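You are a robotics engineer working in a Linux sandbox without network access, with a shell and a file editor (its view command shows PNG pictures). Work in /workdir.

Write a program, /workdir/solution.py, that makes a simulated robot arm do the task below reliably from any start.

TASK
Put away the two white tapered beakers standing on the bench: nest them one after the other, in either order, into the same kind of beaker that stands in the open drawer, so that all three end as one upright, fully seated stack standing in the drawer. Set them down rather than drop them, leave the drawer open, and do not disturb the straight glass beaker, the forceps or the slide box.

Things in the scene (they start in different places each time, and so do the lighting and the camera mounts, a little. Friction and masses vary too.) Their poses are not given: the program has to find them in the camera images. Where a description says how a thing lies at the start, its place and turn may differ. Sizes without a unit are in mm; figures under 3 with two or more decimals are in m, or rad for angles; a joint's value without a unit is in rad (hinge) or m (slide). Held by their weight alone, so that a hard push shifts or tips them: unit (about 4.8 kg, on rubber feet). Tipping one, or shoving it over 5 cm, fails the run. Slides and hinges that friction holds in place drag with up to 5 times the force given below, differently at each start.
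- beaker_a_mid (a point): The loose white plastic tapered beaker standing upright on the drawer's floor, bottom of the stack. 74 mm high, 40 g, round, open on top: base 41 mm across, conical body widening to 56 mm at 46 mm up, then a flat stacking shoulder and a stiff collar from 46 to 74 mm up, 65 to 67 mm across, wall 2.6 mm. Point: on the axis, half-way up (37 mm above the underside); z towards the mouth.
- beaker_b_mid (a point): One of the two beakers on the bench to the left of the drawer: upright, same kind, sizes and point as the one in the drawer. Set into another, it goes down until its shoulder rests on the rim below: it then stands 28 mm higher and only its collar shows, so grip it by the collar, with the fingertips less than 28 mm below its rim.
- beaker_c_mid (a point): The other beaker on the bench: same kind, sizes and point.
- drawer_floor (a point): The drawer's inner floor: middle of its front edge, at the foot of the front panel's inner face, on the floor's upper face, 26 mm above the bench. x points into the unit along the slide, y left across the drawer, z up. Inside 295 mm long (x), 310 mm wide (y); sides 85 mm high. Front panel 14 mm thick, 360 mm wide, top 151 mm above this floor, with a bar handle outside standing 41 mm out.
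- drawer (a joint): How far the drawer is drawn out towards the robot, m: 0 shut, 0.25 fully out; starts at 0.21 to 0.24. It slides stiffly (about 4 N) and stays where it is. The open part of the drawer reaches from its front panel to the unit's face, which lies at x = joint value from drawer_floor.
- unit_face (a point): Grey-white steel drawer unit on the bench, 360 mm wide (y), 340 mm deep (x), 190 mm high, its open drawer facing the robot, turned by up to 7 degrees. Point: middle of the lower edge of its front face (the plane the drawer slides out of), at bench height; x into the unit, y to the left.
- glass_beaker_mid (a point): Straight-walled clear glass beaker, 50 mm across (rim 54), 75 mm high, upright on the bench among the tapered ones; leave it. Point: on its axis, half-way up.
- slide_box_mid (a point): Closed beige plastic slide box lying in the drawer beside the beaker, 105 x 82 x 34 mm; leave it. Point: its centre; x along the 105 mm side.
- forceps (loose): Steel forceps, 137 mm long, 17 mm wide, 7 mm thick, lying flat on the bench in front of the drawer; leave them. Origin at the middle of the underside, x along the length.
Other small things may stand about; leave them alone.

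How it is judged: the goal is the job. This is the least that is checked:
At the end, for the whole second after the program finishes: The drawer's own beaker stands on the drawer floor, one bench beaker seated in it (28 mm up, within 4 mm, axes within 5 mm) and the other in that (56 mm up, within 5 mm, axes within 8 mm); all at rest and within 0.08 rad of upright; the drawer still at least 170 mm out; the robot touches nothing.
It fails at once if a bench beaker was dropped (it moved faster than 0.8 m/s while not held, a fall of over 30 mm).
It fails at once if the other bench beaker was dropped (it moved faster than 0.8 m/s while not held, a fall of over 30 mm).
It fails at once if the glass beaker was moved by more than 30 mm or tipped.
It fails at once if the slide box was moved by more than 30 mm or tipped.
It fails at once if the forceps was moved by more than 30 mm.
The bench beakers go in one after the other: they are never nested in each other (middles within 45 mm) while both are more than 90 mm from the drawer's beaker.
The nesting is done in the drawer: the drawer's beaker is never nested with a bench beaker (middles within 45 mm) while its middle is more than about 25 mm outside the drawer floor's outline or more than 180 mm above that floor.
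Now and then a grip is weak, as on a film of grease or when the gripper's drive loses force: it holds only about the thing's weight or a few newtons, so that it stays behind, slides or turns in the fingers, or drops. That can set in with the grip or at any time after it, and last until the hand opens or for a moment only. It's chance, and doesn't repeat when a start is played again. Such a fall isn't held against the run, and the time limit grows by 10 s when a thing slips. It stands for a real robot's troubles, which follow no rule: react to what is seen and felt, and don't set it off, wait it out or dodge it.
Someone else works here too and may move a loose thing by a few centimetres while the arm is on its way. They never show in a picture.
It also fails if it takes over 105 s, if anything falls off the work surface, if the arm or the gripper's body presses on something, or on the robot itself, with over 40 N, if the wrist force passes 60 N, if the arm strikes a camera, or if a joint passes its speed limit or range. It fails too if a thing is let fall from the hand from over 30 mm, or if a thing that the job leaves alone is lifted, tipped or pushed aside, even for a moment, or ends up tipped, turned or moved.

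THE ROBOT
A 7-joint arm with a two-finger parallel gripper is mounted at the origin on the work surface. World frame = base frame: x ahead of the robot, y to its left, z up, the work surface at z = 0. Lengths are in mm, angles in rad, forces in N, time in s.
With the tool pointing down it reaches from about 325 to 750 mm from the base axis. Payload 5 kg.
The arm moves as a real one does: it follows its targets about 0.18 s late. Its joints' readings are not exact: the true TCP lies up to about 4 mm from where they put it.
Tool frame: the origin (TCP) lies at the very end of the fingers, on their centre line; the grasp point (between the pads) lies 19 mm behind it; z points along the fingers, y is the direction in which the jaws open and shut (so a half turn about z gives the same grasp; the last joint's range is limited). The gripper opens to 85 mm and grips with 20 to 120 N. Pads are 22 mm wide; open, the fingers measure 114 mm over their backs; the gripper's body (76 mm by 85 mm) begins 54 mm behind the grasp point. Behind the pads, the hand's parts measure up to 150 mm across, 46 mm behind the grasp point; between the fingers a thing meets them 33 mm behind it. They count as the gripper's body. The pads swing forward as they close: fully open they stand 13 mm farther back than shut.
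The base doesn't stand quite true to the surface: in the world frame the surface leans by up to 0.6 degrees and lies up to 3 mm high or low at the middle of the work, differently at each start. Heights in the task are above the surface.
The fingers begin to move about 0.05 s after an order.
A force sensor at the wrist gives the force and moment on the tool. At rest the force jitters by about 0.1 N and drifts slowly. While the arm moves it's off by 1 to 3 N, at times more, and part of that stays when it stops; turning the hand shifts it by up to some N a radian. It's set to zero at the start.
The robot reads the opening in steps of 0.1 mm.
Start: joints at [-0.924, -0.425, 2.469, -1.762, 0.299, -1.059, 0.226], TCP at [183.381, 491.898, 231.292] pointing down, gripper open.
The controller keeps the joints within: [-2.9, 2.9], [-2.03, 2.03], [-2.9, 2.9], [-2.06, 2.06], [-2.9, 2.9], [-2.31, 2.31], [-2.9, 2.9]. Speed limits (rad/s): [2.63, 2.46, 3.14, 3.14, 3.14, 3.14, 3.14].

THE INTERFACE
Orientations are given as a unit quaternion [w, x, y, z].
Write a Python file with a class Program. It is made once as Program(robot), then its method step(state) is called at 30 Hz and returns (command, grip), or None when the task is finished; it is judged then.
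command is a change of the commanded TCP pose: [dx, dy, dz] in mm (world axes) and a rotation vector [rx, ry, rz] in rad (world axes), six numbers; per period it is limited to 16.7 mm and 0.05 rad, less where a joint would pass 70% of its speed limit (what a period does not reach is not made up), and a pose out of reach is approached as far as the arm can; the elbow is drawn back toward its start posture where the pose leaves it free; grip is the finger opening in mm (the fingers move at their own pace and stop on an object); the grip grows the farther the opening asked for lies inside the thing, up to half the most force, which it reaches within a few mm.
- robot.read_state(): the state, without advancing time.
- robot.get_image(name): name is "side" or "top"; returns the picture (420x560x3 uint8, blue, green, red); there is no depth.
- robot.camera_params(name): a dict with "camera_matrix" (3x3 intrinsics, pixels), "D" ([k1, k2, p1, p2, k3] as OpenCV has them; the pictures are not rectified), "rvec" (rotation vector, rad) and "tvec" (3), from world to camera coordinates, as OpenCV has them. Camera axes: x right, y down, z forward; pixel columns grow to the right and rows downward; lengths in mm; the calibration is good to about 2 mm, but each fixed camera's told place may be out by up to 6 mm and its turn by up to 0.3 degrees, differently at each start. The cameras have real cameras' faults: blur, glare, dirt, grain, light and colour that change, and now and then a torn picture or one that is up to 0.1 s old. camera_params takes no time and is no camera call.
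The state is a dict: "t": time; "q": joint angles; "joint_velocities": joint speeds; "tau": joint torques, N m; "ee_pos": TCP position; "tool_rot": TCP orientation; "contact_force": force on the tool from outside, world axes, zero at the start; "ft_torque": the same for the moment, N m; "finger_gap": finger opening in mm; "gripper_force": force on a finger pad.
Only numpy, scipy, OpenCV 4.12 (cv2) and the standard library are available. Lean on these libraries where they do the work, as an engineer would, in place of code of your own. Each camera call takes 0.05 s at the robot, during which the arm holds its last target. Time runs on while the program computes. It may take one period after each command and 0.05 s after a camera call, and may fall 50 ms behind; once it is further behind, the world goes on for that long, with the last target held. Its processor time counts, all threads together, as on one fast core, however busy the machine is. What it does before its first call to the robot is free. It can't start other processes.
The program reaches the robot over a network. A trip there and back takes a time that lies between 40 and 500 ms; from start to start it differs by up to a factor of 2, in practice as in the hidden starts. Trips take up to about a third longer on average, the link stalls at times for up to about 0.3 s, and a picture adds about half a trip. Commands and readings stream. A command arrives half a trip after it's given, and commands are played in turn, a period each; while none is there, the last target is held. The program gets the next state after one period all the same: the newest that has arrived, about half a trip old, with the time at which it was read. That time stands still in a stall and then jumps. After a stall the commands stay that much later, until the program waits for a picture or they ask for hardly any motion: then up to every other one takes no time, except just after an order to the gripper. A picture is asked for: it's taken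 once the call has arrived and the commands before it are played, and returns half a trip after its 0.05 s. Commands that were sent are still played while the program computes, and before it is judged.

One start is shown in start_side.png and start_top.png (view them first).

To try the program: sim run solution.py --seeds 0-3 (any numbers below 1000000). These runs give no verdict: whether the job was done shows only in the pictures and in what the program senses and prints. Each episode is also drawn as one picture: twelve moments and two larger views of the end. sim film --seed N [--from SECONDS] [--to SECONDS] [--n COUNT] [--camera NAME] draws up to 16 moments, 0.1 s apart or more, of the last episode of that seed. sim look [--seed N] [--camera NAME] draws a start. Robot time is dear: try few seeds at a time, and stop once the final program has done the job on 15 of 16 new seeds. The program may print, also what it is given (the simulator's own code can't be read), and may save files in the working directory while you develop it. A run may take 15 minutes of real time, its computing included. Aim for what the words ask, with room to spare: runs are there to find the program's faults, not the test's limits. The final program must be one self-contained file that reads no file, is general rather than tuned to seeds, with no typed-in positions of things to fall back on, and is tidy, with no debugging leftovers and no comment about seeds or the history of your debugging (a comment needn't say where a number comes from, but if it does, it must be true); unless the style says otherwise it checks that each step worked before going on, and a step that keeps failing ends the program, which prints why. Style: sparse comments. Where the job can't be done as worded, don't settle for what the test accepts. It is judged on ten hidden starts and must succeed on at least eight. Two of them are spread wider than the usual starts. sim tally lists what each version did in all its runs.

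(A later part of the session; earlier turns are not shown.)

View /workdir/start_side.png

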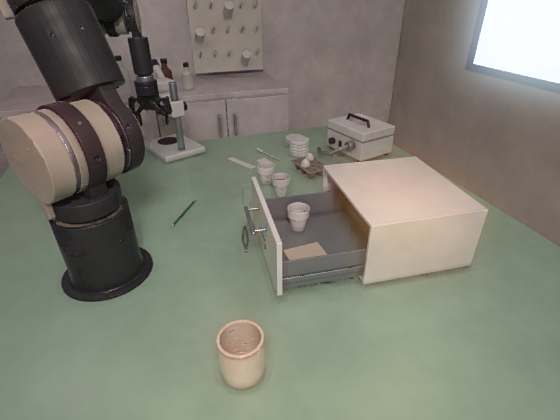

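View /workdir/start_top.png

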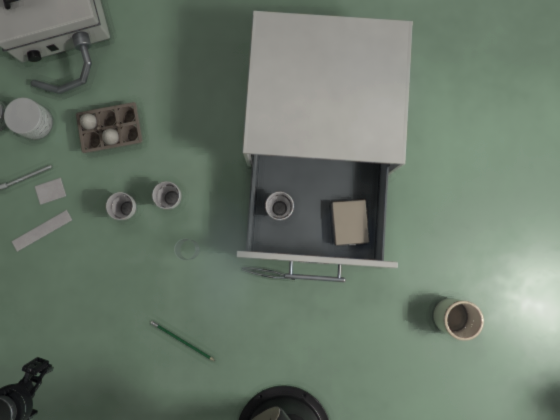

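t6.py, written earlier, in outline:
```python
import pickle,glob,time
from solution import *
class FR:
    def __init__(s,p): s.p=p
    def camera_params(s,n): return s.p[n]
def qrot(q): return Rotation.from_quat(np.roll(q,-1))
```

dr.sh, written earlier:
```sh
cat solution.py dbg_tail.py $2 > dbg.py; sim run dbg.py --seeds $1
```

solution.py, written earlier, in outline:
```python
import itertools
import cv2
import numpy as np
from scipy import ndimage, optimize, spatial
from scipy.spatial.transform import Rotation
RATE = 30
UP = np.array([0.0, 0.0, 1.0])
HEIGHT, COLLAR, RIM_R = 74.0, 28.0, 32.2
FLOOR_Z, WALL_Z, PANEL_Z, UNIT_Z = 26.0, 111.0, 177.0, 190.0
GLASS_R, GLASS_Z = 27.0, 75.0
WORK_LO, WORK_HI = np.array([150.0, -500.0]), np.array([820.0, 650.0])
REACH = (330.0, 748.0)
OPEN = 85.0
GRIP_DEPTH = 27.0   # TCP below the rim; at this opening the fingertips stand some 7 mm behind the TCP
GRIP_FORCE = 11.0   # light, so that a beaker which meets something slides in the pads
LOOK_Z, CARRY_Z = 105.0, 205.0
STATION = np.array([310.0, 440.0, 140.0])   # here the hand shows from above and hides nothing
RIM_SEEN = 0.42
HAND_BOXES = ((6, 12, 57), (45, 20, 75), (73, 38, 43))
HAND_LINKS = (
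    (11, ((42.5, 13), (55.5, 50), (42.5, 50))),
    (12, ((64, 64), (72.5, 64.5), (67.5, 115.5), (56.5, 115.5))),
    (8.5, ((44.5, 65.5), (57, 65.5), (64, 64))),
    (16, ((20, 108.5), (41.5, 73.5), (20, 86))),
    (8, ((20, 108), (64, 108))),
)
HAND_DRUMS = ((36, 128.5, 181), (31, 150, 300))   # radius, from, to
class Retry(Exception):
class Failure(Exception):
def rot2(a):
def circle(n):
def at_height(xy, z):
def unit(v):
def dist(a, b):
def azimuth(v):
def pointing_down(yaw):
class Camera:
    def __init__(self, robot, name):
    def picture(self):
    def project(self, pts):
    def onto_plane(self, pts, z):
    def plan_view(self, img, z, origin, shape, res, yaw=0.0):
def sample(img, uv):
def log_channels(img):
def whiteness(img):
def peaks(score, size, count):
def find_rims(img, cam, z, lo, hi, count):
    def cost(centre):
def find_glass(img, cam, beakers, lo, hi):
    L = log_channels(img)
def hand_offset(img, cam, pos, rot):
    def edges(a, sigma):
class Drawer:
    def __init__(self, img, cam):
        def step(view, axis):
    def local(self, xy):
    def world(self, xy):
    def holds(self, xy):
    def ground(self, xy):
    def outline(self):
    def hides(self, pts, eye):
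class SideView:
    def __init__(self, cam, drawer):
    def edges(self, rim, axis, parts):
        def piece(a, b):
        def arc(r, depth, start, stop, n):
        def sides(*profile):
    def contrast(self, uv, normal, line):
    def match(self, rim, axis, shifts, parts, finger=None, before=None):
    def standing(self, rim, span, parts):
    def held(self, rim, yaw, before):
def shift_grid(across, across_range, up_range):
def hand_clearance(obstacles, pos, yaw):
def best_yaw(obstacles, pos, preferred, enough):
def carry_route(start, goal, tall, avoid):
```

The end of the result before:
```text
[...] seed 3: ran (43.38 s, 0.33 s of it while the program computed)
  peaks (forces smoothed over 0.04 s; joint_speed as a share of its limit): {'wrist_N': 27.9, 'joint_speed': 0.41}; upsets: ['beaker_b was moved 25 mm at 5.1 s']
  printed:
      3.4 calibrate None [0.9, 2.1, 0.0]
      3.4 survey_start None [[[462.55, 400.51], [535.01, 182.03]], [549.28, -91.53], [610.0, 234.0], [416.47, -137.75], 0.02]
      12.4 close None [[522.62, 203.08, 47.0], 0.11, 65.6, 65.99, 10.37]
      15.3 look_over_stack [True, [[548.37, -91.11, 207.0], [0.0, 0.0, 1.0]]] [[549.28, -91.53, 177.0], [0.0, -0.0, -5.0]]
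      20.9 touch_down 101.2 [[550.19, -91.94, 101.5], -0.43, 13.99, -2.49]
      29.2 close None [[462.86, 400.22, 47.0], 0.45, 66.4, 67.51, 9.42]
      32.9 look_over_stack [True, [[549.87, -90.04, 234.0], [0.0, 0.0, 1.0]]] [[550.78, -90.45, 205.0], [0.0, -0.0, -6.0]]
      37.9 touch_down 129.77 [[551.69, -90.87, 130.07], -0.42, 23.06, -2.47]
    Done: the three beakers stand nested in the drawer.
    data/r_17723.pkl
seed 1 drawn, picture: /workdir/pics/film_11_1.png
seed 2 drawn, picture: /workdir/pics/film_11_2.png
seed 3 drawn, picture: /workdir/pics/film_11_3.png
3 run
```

```bash
cd /workdir; python3 - <<'E'
import pickle,numpy as np
d=pickle.load(open('data/r_3102.pkl','rb'))
for st,p,g in d['log']:
    if st['t']>12.3: print('%.2f'%st['t'],p.round(1),st['ee_pos'].round(1),st['contact_force'].round(1),g,round(st['finger_gap'],2),round(st['gripper_force'],1))
d=pickle.load(open('data/r_17723.pkl','rb'))
for st,p,g in d['log'][::4]:
    if st['t']>26: print('%.2f'%st['t'],p.round(1),st['ee_pos'].round(1),st['contact_force'].round(1),g,round(st['finger_gap'],2),round(st['gripper_force'],1))
E
```

View /workdir/pics/film_11_3.png

```text
12.33 [660.3 219.4  47. ] [660.3 219.8  70.5] [-0.1 -0.4  0.2] 85.0 84.94 0.0
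12.36 [660.3 219.4  47. ] [660.3 219.7  68.6] [-0.7  0.   0.3] 85.0 84.94 0.0
12.39 [660.3 219.4  47. ] [660.2 219.5  66.1] [-0.6 -0.3  0.2] 85.0 84.94 0.0
12.43 [660.3 219.4  47. ] [660.1 219.4  63.6] [-0.6  0.1  0.1] 85.0 84.94 0.0
12.46 [660.3 219.4  47. ] [660.1 219.2  61.3] [-0.2 -0.9  0.2] 85.0 84.94 0.0
12.49 [660.3 219.4  47. ] [660.1 219.1  59.1] [-0.3 -1.3 -0.3] 85.0 84.94 0.0
12.53 [660.3 219.4  47. ] [660.1 219.   56.5] [-0.6 -0.8 -0.6] 85.0 84.94 0.0
12.57 [660.3 219.4  47. ] [660.  219.   54.7] [-0.3 -0.5 -0.5] 85.0 84.94 0.0
12.60 [660.3 219.4  47. ] [660.1 219.   53.1] [-1.  -0.9 -0.4] 85.0 84.94 0.0
12.62 [660.3 219.4  47. ] [660.1 219.   52.4] [-0.4 -1.   0.1] 85.0 84.94 0.0
12.66 [660.3 219.4  47. ] [660.1 219.   50.8] [-0.5 -0.8  0.2] 85.0 84.94 0.0
12.69 [660.3 219.4  47. ] [660.1 219.1  49.8] [-0.6 -0.8  0.3] 85.0 84.94 0.0
12.72 [660.3 219.4  47. ] [660.1 219.1  49. ] [-0.  -0.8  0.2] 85.0 84.94 0.0
12.77 [660.3 219.4  47. ] [660.1 219.3  48.3] [-0.4 -0.4 -0. ] 85.0 84.94 0.0
12.80 [660.3 219.4  47. ] [660.1 219.4  47.9] [-0.5 -0.2 -0.1] 66.4 84.94 0.0
12.83 [660.3 219.4  47. ] [660.2 219.5  47.8] [-0.7 -0.2  0.3] 66.4 84.94 0.0
12.87 [660.3 219.4  47. ] [660.2 219.7  47.6] [-0.8 -0.1  0.5] 66.4 84.94 0.0
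12.90 [660.3 219.4  47. ] [660.2 219.8  47.5] [-0.8 -0.4  0.1] 66.4 84.94 0.0
12.93 [660.3 219.4  47. ] [660.1 219.9  47.4] [-0.9 -0.7  0.1] 66.4 84.94 0.0
12.96 [660.3 219.4  47. ] [660.1 220.   47.4] [-0.4 -0.5  0. ] 66.4 84.94 0.0
12.99 [660.3 219.4  47. ] [660.1 219.9  47.3] [-0.6 -0.7  0.2] 66.4 84.94 0.0
13.03 [660.3 219.4  47. ] [660.2 219.9  47.3] [-0.5 -0.6 -0.1] 66.4 84.94 0.0
13.07 [660.3 219.4  47. ] [660.2 219.9  47.3] [-0.6 -0.6 -0.1] 66.4 84.94 0.0
13.10 [660.3 219.4  47. ] [660.2 219.9  47.3] [-0.6 -0.4  0.2] 66.4 84.94 0.0
13.13 [660.3 219.4  47. ] [660.2 219.9  47.3] [-0.7 -0.5  0.1] 66.4 84.94 0.0
13.16 [660.3 219.4  47. ] [660.2 219.8  47.3] [-0.8 -0.5 -0. ] 66.4 84.94 0.0
13.20 [660.3 219.4  47. ] [660.2 219.9  47.3] [-0.6 -0.5 -0. ] 66.4 84.94 0.0
13.23 [660.3 219.4  47. ] [660.3 219.8  47.3] [-0.7 -0.4 -0.2] 66.4 83.65 0.0
13.27 [660.3 219.4  47. ] [660.3 219.8  47.3] [-0.7 -0.4 -0. ] 66.4 79.44 0.0
13.30 [660.3 219.4  47. ] [660.3 219.8  47.4] [-0.8 -0.5  0.2] 66.4 75.0 0.0
13.32 [660.3 219.4  47. ] [660.3 219.8  47.3] [-0.6 -0.5  0.1] 66.4 72.77 0.0
13.34 [660.3 219.4  47. ] [660.3 219.7  47.3] [-0.6 -0.6  0.2] 66.4 69.38 0.0
13.39 [660.3 219.4  47. ] [660.4 219.7  47.5] [-5.3  1.8 25.8] 66.4 66.92 21.5
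13.43 [660.3 219.4  47.7] [660.6 219.6  47.7] [-2.8 -0.4 10.5] 66.4 66.81 22.3
13.47 [660.3 219.4  47.7] [660.5 219.6  47.8] [-1.3 -1.1  3.1] 66.4 66.81 22.7
13.50 [660.3 219.5  48.6] [660.6 219.7  47.8] [-0.7 -1.1  2.6] 66.4 66.81 22.9
13.53 [660.3 219.5  49.5] [660.6 219.7  47.8] [-0.9 -1.5  5.6] 66.4 66.81 23.0
13.53 [660.3 219.5  50.4] [660.6 219.7  47.8] [-0.9 -1.5  5.6] 66.4 66.81 23.0
13.57 [660.4 219.5  51.3] [660.6 219.7  47.7] [-1.3 -0.6  9.2] 66.4 66.81 23.2
13.62 [660.4 219.5  52.3] [660.6 219.7  47.7] [-1.6  0.1 12.3] 66.4 66.81 23.4
13.65 [660.4 219.5  53.2] [660.6 219.7  47.7] [-1.6  0.3 11.9] 66.4 66.81 23.4
13.69 [660.4 219.6  54.1] [660.6 219.7  47.7] [-1.6 -0.2 10.6] 66.4 66.81 23.4
13.72 [660.5 219.6  55. ] [660.6 219.7  47.7] [-1.4 -0.5 10. ] 66.4 66.81 23.3
13.75 [660.5 219.6  55.9] [660.6 219.7  47.8] [-1.5 -0.5  9.7] 66.4 66.81 23.3
13.80 [660.5 219.6  56.8] [660.6 219.7  47.7] [-1.5 -0.8  9.5] 66.4 66.81 23.3
13.83 [660.5 219.6  57.8] [660.6 219.7  47.7] [-1.6 -0.6 10. ] 66.4 66.81 23.3
13.87 [660.5 219.6  57.8] [660.6 219.7  47.7] [-1.3 -0.5  9.6] 66.4 66.81 23.3
13.89 [660.5 219.6  57.8] [660.6 219.7  47.8] [-1.4 -0.6  8.4] 66.4 66.81 23.2
13.93 [660.5 219.6  57.8] [660.6 219.7  47.8] [-1.1 -0.6  5.2] 66.4 66.81 23.0
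26.52 [412.2 451.5 103.3] [406.4 457.6 105.1] [ 0.  -0.3 -0.4] 85.0 84.94 0.0
26.65 [427.4 436.2  99.1] [406.4 457.6 105.1] [-0.  -0.6 -0.5] 85.0 84.94 0.0
26.78 [447.3 416.   93.4] [406.5 457.6 105.2] [ 0.2  0.  -0.3] 85.0 84.94 0.0
26.89 [459.7 403.4  89.9] [408.5 456.  105.1] [ 0.   0.2 -0.2] 85.0 84.94 0.0
27.04 [462.9 400.2  89. ] [422.1 443.  101.7] [-0.1 -0.6 -0.1] 85.0 84.94 0.0
27.18 [462.9 400.2  89. ] [442.7 421.5  95.8] [-0.3 -0.8 -1.3] 85.0 84.94 0.0
27.32 [462.9 400.2  89. ] [458.1 404.7  91.2] [ 0.2 -0.5 -0.5] 85.0 84.94 0.0
27.45 [462.9 400.2  88.8] [462.7 398.9  88.9] [ 0.3 -0.7 -0.7] 85.0 84.94 0.0
27.58 [462.9 400.2  85.8] [461.7 400.9  88.9] [ 0.3 -0.5 -1. ] 85.0 84.94 0.0
27.71 [462.9 400.2  79.5] [461.6 401.8  89.5] [ 0.2 -0.8 -0.3] 85.0 84.94 0.0
27.84 [462.9 400.2  70.4] [462.2 401.5  89.5] [ 0.1 -0.6 -0.3] 85.0 84.94 0.0
27.98 [462.9 400.2  61. ] [462.6 402.   87.6] [ 0.4 -1.  -0.4] 85.0 84.94 0.0
28.11 [462.9 400.2  53. ] [463.1 402.   82.5] [ 0.4 -0.7 -0.1] 85.0 84.94 0.0
28.25 [462.9 400.2  48.3] [462.9 401.   73. ] [ 0.3 -1.  -0.9] 85.0 84.94 0.0
28.38 [462.9 400.2  47. ] [462.9 400.2  63.2] [-0.  -0.4  0.2] 85.0 84.94 0.0
28.52 [462.9 400.2  47. ] [462.9 399.8  54.8] [ 0.4  0.3 -0.4] 85.0 84.94 0.0
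28.65 [462.9 400.2  47. ] [462.8 399.9  49.5] [ 0.2 -0.7 -0.8] 85.0 84.94 0.0
28.77 [462.9 400.2  47. ] [462.8 400.2  47.7] [ 0.4 -0.4 -0.2] 66.4 84.94 0.0
28.92 [462.9 400.2  47. ] [462.7 400.7  47.6] [ 0.  -0.5 -0.5] 66.4 84.94 0.0
29.04 [462.9 400.2  47. ] [462.8 400.7  47.7] [ 0.2 -0.4  0. ] 66.4 84.94 0.0
29.18 [462.9 400.2  47. ] [463.3 400.3  47.7] [-1.4 -0.4 15.2] 66.4 67.51 9.4
29.32 [462.9 400.2  54. ] [463.5 400.5  48. ] [-3.9 -3.1 22. ] 66.4 66.81 22.1
29.45 [462.9 400.2  72.1] [463.6 400.5  48. ] [-2.5 -2.7 19.5] 66.4 66.81 22.3
29.58 [462.9 400.2 100.6] [463.6 400.5  48.1] [-2.8 -1.2 14.9] 66.4 66.81 22.2
29.68 [462.9 400.2 131.2] [463.  399.5  49.3] [ 0.5 -0.1 -1.4] 66.4 66.81 22.7
29.85 [462.9 400.2 161.8] [462.3 397.9  64.4] [ 1.  -0.8 -2. ] 66.4 66.81 22.7
29.98 [463.8 395.1 187.3] [463.  400.2  89.9] [-0.2 -1.  -0.3] 66.4 66.81 22.7
30.12 [466.7 379.  201.6] [462.9 401.4 119.1] [ 0.6  0.1 -0.3] 66.4 66.81 22.7
30.24 [471.5 352.3 205. ] [463.  401.7 147.7] [-0.2 -0.9  0.5] 66.4 66.81 22.7
30.38 [476.9 322.1 205. ] [463.4 399.4 177.3] [-0.6 -0.6  0.1] 66.4 66.81 22.7
30.52 [482.3 291.9 205. ] [465.7 388.5 196.4] [ 0.1  0.7 -0.7] 66.4 66.81 22.7
30.65 [487.7 261.8 205. ] [469.5 364.6 203.7] [ 0.4 -1.6  0.5] 66.4 66.81 22.7
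30.77 [493.1 231.6 205. ] [473.8 338.1 205.2] [ 1.  -1.1  0.8] 66.4 66.81 22.7
30.91 [498.5 201.5 205. ] [479.1 308.4 205.7] [ 0.3 -1.4 -0.1] 66.4 66.81 22.7
31.05 [503.9 171.3 205. ] [484.9 276.4 205.9] [ 0.9 -1.4  0.4] 66.4 66.81 22.7
31.18 [509.3 141.2 205. ] [490.2 246.4 205.9] [-0.6  0.4  0.1] 66.4 66.81 22.7
31.30 [514.7 111.  205. ] [495.  220.1 205.9] [ 0.8 -0.4 -0.2] 66.4 66.81 22.7
31.45 [520.1  80.8 205. ] [501.3 186.3 205.7] [ 0.6 -0.9 -0.5] 66.4 66.81 22.7
31.57 [525.5  50.7 205. ] [506.3 159.5 205.2] [ 0.6 -1.1  0.1] 66.4 66.81 22.7
31.70 [530.9  20.5 205. ] [511.5 129.4 205. ] [ 0.3 -0.4 -0.3] 66.4 66.81 22.7
31.84 [536.3  -9.6 205. ] [517.4  97.1 205.4] [ 0.7 -0.6 -1.9] 66.4 66.81 22.7
31.98 [541.7 -39.8 205. ] [522.2  66.6 205.3] [-0.5 -1.5 -0.4] 66.4 66.81 22.7
32.12 [546.6 -67.3 205. ] [528.5  34.7 205.4] [-0.1 -0.7  0.3] 66.4 66.81 22.7
32.24 [549.7 -84.4 205. ] [533.5   6.5 205.7] [-0.1 -1.1 -1.3] 66.4 66.81 22.7
32.38 [550.8 -90.5 205. ] [538.9 -23.7 205.7] [-1.1 -1.4 -0.3] 66.4 66.81 22.7
32.52 [550.8 -90.5 205. ] [544.2 -55.  205.5] [ 0.1 -1.7 -1.3] 66.4 66.81 22.7
32.64 [550.8 -90.5 205. ] [547.2 -77.3 205. ] [ 0.9 -1.5 -0.2] 66.4 66.81 22.7
32.78 [550.8 -90.5 205. ] [549.  -90.1 204.6] [-0.1 -1.5 -0.2] 66.4 66.81 22.7
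33.42 [550.9 -90.5 205. ] [550.8 -89.8 205.3] [-0.1 -1.3 -0.7] 66.4 66.81 22.7
33.55 [551.2 -90.6 205. ] [550.8 -90.1 205.3] [ 0.1 -1.  -0.5] 66.4 66.81 22.7
33.68 [551.5 -90.8 205. ] [550.8 -90.1 205.3] [-0.1 -0.8 -0.8] 66.4 66.81 22.7
33.82 [551.7 -90.9 203.7] [550.9 -90.1 205.3] [-0.1 -0.7 -0.9] 66.4 66.81 22.7
33.95 [551.7 -90.9 198.5] [551.2 -90.2 205.3] [ 0.1 -0.9 -1. ] 66.4 66.81 22.7
34.09 [551.7 -90.9 193.3] [551.5 -90.5 205.4] [-0.1 -0.9 -0.7] 66.4 66.81 22.7
34.23 [551.7 -90.9 188.1] [551.7 -90.5 204.9] [-0.  -0.9 -0.3] 66.4 66.81 22.7
34.35 [551.7 -90.9 183.4] [552.4 -90.6 201.4] [ 0.4 -0.9 -0.4] 66.4 66.81 22.7
34.47 [551.7 -90.9 178.2] [551.8 -90.7 196.3] [-0.  -0.7 -0.5] 66.4 66.81 22.7
34.62 [551.7 -90.9 173. ] [551.6 -90.8 189.7] [ 0.1 -0.8 -0.7] 66.4 66.81 22.7
34.74 [551.7 -90.9 167.8] [551.6 -90.8 185.6] [ 0.1 -0.9 -0.8] 66.4 66.81 22.7
34.89 [551.7 -90.9 162.6] [551.8 -90.6 180.3] [ 0.5 -0.5  0.1] 66.4 66.81 22.7
35.02 [551.7 -90.9 157.5] [551.8 -90.6 175.1] [ 0.3 -0.5 -0.8] 66.4 66.81 22.7
35.16 [551.7 -90.9 152.3] [551.7 -90.6 169.7] [-0.5 -1.  -0.5] 66.4 66.81 22.7
35.28 [551.7 -90.9 147.1] [551.7 -90.6 164.8] [-0.5 -0.6 -0.7] 66.4 66.81 22.7
35.42 [551.7 -90.9 141.9] [551.7 -90.6 159.7] [-0.3 -0.7 -0.3] 66.4 66.81 22.7
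35.56 [551.7 -90.9 136.7] [551.8 -90.6 154.3] [ 0.  -0.6 -0.1] 66.4 66.81 22.7
35.67 [551.7 -90.9 135. ] [551.8 -90.6 149.8] [ 0.6 -0.9 -0. ] 66.4 66.81 22.7
35.83 [551.7 -90.9 135. ] [551.7 -90.6 143.9] [ 0.3 -0.7 -0.2] 66.4 66.81 22.7
35.96 [551.7 -90.9 135. ] [551.7 -90.6 138.7] [-0.1 -0.5 -0.2] 66.4 66.81 22.7
36.09 [551.7 -90.9 133.7] [551.3 -90.9 135.5] [ 0.2 -0.3 -0.3] 66.4 66.81 22.7
36.23 [551.7 -90.9 133.3] [551.6 -90.9 135.2] [-0.2 -0.8 -0.7] 66.4 66.81 22.7
36.36 [551.7 -90.9 133.3] [551.8 -90.3 135.3] [-0.2 -0.8 -0.5] 66.4 66.81 22.7
36.48 [551.7 -90.9 133.2] [552.  -90.2 135. ] [-0.3 -0.9 -0.3] 66.4 66.81 22.7
36.61 [551.7 -90.9 132.4] [551.9 -90.4 134.2] [-0.2 -0.7 -0.3] 66.4 66.81 22.7
36.75 [551.7 -90.9 131.9] [551.7 -90.5 133.7] [ 0.  -1.  -0.5] 66.4 66.81 22.7
36.89 [551.7 -90.9 131.7] [551.7 -90.4 133.5] [ 0.2 -0.9 -0.3] 66.4 66.81 22.7
37.02 [551.7 -90.9 131.2] [551.8 -90.4 133. ] [-0.2 -0.8 -0.4] 66.4 66.81 22.7
37.16 [551.7 -90.9 130.5] [551.7 -90.6 132.3] [ 0.3 -0.8 -0.6] 66.4 66.81 22.7
37.29 [551.7 -90.9 130.1] [551.7 -90.7 131.9] [ 0.2 -0.8 -0.3] 66.4 66.81 22.7
37.42 [551.7 -90.9 129.9] [551.7 -90.6 131.6] [-0.1 -0.8 -0.1] 66.4 66.81 22.7
37.56 [551.7 -90.9 129.3] [551.8 -90.6 131. ] [ 0.2 -0.8 -0.3] 66.4 66.81 22.8
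37.67 [551.7 -90.9 128.8] [551.7 -90.7 130.6] [ 0.1 -1.2 -0.4] 66.4 66.81 22.8
37.82 [551.7 -90.9 128.4] [551.7 -90.7 130.2] [-0.  -0.6  1.6] 66.4 66.81 22.9
37.96 [551.7 -90.9 130.1] [552.  -90.6 129.9] [ 0.1 -0.1  6.7] 66.4 66.81 23.2
38.08 [551.7 -90.9 130.1] [552.2 -90.6 129.6] [-0.8  0.2 17.2] 66.4 66.81 23.8
38.23 [551.7 -90.9 130.1] [552.3 -90.7 129.4] [-1.2  0.5 23.1] 85.0 66.81 24.2
38.36 [551.7 -90.9 130.1] [552.3 -90.8 129.7] [-0.9  0.7 14.6] 85.0 66.81 23.6
38.49 [551.7 -90.9 130.1] [552.1 -90.8 129.8] [ 0.  -0.9 -0.1] 85.0 75.93 0.0
38.62 [551.7 -90.9 131.9] [551.8 -91.  129.9] [-0.2 -1.  -0. ] 85.0 84.94 0.0
38.75 [551.7 -90.9 142.8] [551.7 -91.  130. ] [ 0.1 -0.8 -0.3] 85.0 84.94 0.0
38.88 [551.7 -90.9 163.3] [551.7 -91.  130.2] [-0. -1.  0.] 85.0 84.94 0.0
39.02 [551.7 -90.9 189. ] [550.6 -91.  131.1] [-0.4 -1.  -0.3] 85.0 84.94 0.0
39.16 [551.7 -90.9 206.6] [550.  -91.5 138.6] [-0.1 -1.7 -0.5] 85.0 84.94 0.0
39.29 [551.7 -90.9 214.5] [550.8 -91.3 156.7] [ 0.6 -0.6 -1.3] 85.0 84.94 0.0
39.41 [551.7 -90.  215. ] [551.9 -90.5 178.3] [-0.2 -0.8  0.3] 85.0 84.94 0.0
39.55 [551.4 -78.2 215.6] [553.1 -89.4 201.6] [ 0.3 -0.5  0.1] 85.0 84.94 0.0
39.68 [550.9 -52.8 216.9] [553.  -89.3 213. ] [-0.3 -0.6  0.9] 85.0 84.94 0.0
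39.82 [550.1 -16.4 218.7] [551.8 -89.8 214.4] [-0.6 -1.  -0.2] 85.0 84.94 0.0
39.95 [549.4  20.8 220.6] [551.3 -84.1 214.2] [-0.1 -1.7 -0.5] 85.0 84.94 0.0
40.09 [548.6  58.  222.5] [550.2 -62.4 215.3] [-0.1 -2.2 -1.1] 85.0 84.94 0.0
40.22 [547.9  88.2 224. ] [550.3 -31.1 217.8] [-0.5 -0.8 -0.3] 85.0 84.94 0.0
40.36 [547.6 104.9 224.8] [550.5   8.9 220.3] [-0.  -0.9 -0.2] 85.0 84.94 0.0
40.48 [547.5 108.5 225. ] [549.   41.4 221.7] [ 0.3 -0.5 -0.7] 85.0 84.94 0.0
40.62 [547.5 108.5 225. ] [548.   79.2 223.5] [-1.1 -0.1 -0.2] 85.0 84.94 0.0
40.76 [547.5 108.5 225. ] [547.1 100.3 223.9] [-0.7 -0.  -0.2] 85.0 84.94 0.0
40.88 [547.5 108.5 225. ] [547.3 106.3 224.3] [-0.4 -0.3  0. ] 85.0 84.94 0.0
41.02 [547.5 108.5 225. ] [547.7 106.6 225. ] [-0.1 -1.   0. ] 85.0 84.94 0.0
41.16 [547.5 108.5 225. ] [547.6 107.6 225.3] [ 0.1 -1.2 -0.1] 85.0 84.94 0.0
```

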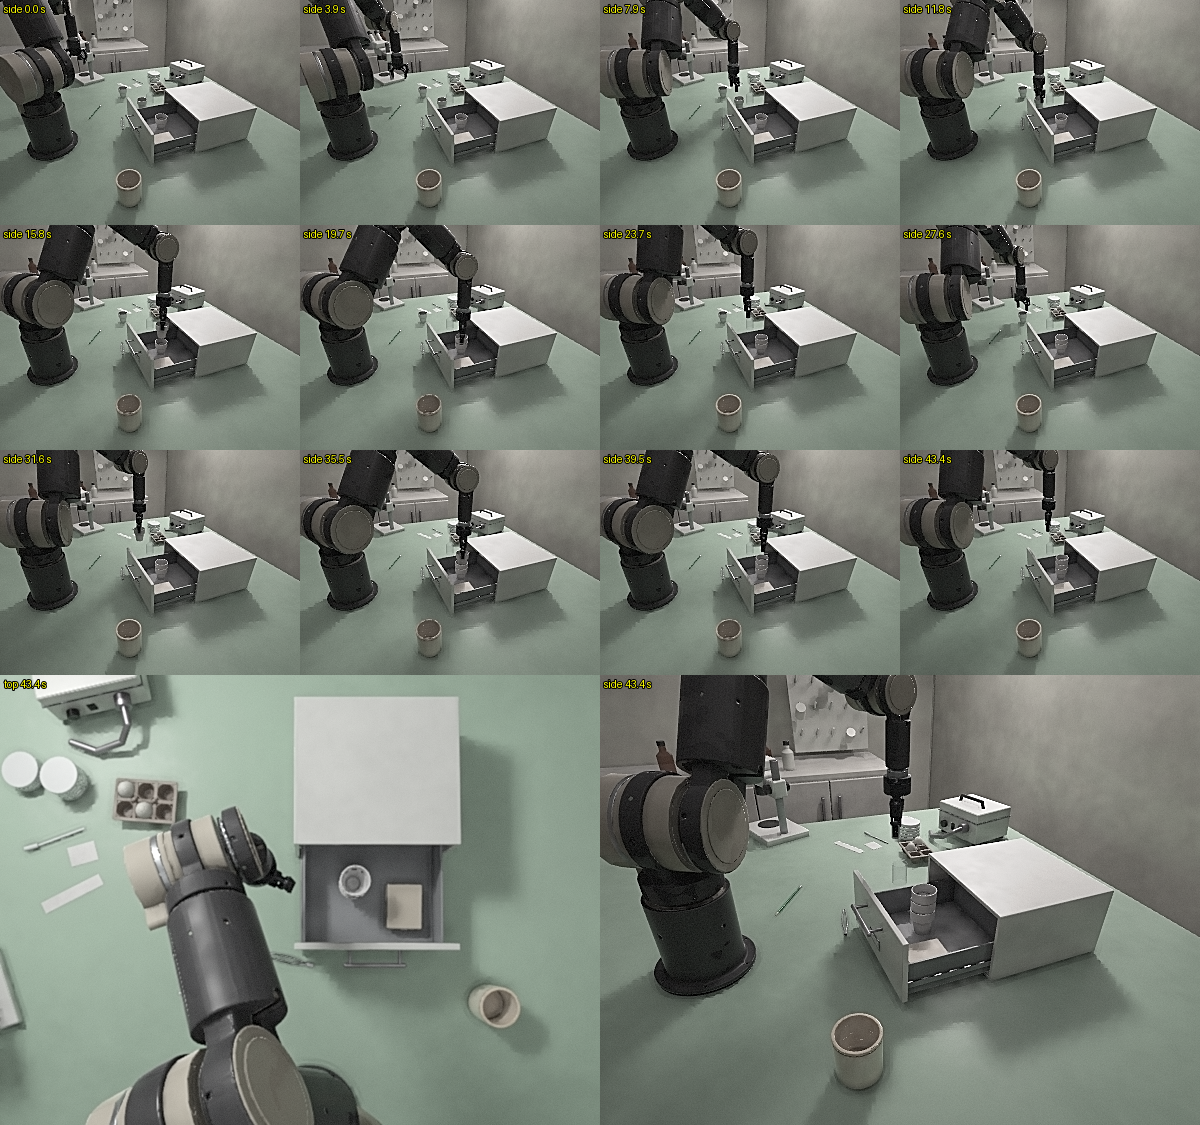

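```bash
cd /workdir; cat > t7.py <<'E'
import pickle,glob
from solution import *
from t6 import FR
def radius(img,cam,rim):
    white=whiteness(img);C=circle(64)
    def cost(p):
        on,i,o=sample(white,cam.project(at_height(p[:2]+np.multiply.outer(p[2]+np.array([0,-4,4]),C),rim[2])))
        return -np.tanh(np.r_[on-i,on-o]/.3).mean()
    x=np.r_[rim[:2],32.2]
    f=optimize.minimize(cost,x,method='Nelder-Mead',options=dict(xatol=.02,fatol=1e-3,initial_simplex=x+np.vstack([np.zeros(3),np.eye(3)])));return f.x.round(2),round(f.fun,2)
for f in sorted(glob.glob('data/r_*')):
    d=pickle.load(open(f,'rb'));top=Camera(FR(d['p']),'top')
    for e in d['ev']:
        if e['cam']=='top' and e['stack'] is not None:
            top.pos=e['campos'];z=100+28*(e['level']-1)
            c=find_rims(e['img'],top,z,e['stack']-40,e['stack']+40,1)
            print(f,'%.1f'%e['t'],e['level'],e['pos'].round(),radius(e['img'],top,at_height(c[0],z)) if c else None)
E
python3 t7.py
cat > x_slip.py <<'E'
def _nest(s):
    a=s.arm
    for g in (0,0.7):
        a.grip-=g
        yield from a.wait(.6)
        yield from a.send(a.pos+UP*1.5,a.yaw); yield from a.wait(.6)
        for k in range(75):
            yield from a.send(a.pos-UP*.1,a.yaw)
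            if k%5==0: print(a.state['ee_pos'][2].round(2),a.force()[2].round(1),a.grip,round(a.state['finger_gap'],2),round(a.state['gripper_force'],1))
            if a.force()[2]>40: break
        yield from a.send(a.pos+UP*2,a.yaw)
        print('--')
    yield from a.wait(.6)
    a.holding=False
    for k in range(14):
        a.grip+=.2
        yield from a.wait(.5);print(round(a.grip,2),round(a.state['finger_gap'],2),round(a.state['gripper_force'],1))
    raise Failure('x')
Program.nest=_nest
E
sh dr.sh 0 x_slip.py
```

```text
data/r_17723.pkl 6.1 1 [504. 256. 105.] (array([549.13, -91.75,  31.1 ]), np.float64(-0.72))
data/r_17723.pkl 6.1 1 [504. 256. 105.] (array([549.18, -91.77,  31.08]), np.float64(-0.72))
data/r_17723.pkl 6.1 1 [504. 256. 105.] (array([549.14, -91.72,  31.04]), np.float64(-0.72))
data/r_17723.pkl 6.1 1 [504. 256. 105.] (array([549.18, -91.76,  31.08]), np.float64(-0.72))
data/r_17723.pkl 6.1 1 [504. 256. 105.] (array([549.21, -91.76,  31.09]), np.float64(-0.72))
data/r_17723.pkl 25.6 2 [406. 457. 105.] (array([550.85, -90.28,  31.44]), np.float64(-0.71))
data/r_17723.pkl 41.2 3 [548. 108. 225.] (array([551.88, -89.92,  31.46]), np.float64(-0.66))
data/r_30435.pkl 6.8 1 [602. 198. 105.] (array([ 533.69, -219.42,   31.41]), np.float64(-0.62))
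data/r_30435.pkl 13.4 1 [519. -49. 205.] (array([ 533.59, -218.66,   31.27]), np.float64(-0.63))
data/r_30435.pkl 25.1 2 [430. 556. 105.] (array([ 536.93, -215.24,   31.35]), np.float64(-0.66))
data/r_30435.pkl 25.1 2 [430. 556. 105.] (array([ 536.96, -215.28,   31.24]), np.float64(-0.68))
data/r_30435.pkl 36.0 2 [519. -46. 205.] (array([ 537.23, -215.46,   31.46]), np.float64(-0.6))
data/r_30435.pkl 46.6 3 [578.  25. 225.] (array([ 539.13, -211.77,   31.67]), np.float64(-0.51))
data/r_30435.pkl 46.6 3 [578.  25. 225.] (array([ 539.27, -211.85,   31.6 ]), np.float64(-0.5))
data/r_3102.pkl 7.3 1 [631. 294. 105.] (array([ 529.09, -287.33,   31.88]), np.float64(-0.69))
data/r_3102.pkl 7.3 1 [631. 294. 105.] (array([ 529.17, -287.32,   31.85]), np.float64(-0.69))
data/r_3102.pkl 7.3 1 [631. 294. 105.] (array([ 529.06, -287.42,   31.88]), np.float64(-0.69))
data/r_3102.pkl 7.3 1 [631. 294. 105.] (array([ 529.16, -287.31,   31.82]), np.float64(-0.7))
seed 0: stopped at 21.91 s: the force at the wrist passed 60 N (21.91 s, 0.12 s of it while the program computed)
  peaks (forces smoothed over 0.04 s; joint_speed as a share of its limit): {'wrist_N': 60.37, 'joint_speed': 0.41}
  printed:
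      3.6 calibrate None [-4.84, -3.9, 0.0]
      3.6 survey_start None [[[676.55, 179.0], [371.45, 296.74]], [588.23, 9.87], [474.0, 402.0], [442.4, -40.21], -0.12]
      14.9 close None [[675.2, 177.92, 47.0], -1.31, 66.0, 66.34, 9.48]
    48.6 -0.5 66.0 66.22 12.7
    48.78 -0.5 66.0 66.22 12.7
    48.63 -0.5 66.0 66.22 12.7
    48.63 -0.6 66.0 66.22 12.7
    48.41 -0.4 66.0 66.22 12.7
    48.07 -0.4 66.0 66.22 12.7
    47.68 -0.4 66.0 66.22 12.7
    47.49 12.5 66.0 66.22 13.3
    47.38 22.2 66.0 66.22 13.8
    47.25 29.1 66.0 66.22 14.1
    47.02 30.2 66.0 66.22 13.9
    46.69 27.7 66.0 66.22 13.3
    46.19 27.0 66.0 66.22 12.8
    45.7 27.5 66.0 66.22 12.3
    45.19 24.2 66.0 66.22 11.6
    --
    44.24 -0.3 65.3 65.64 23.4
    44.61 -0.3 65.3 65.64 23.4
    44.65 -0.4 65.3 65.64 23.4
    44.59 -0.4 65.3 65.64 23.4
    44.43 -0.6 65.3 65.64 23.4
    44.3 -0.3 65.3 65.64 23.4
    43.68 16.6 65.3 65.64 24.4
    43.65 19.8 65.3 65.64 24.5
    43.56 26.7 65.3 65.64 24.9
    43.48 37.7 65.3 65.75 25.6
    --
seed 0 drawn, picture: /workdir/pics/film_12_0.png
1 run
```

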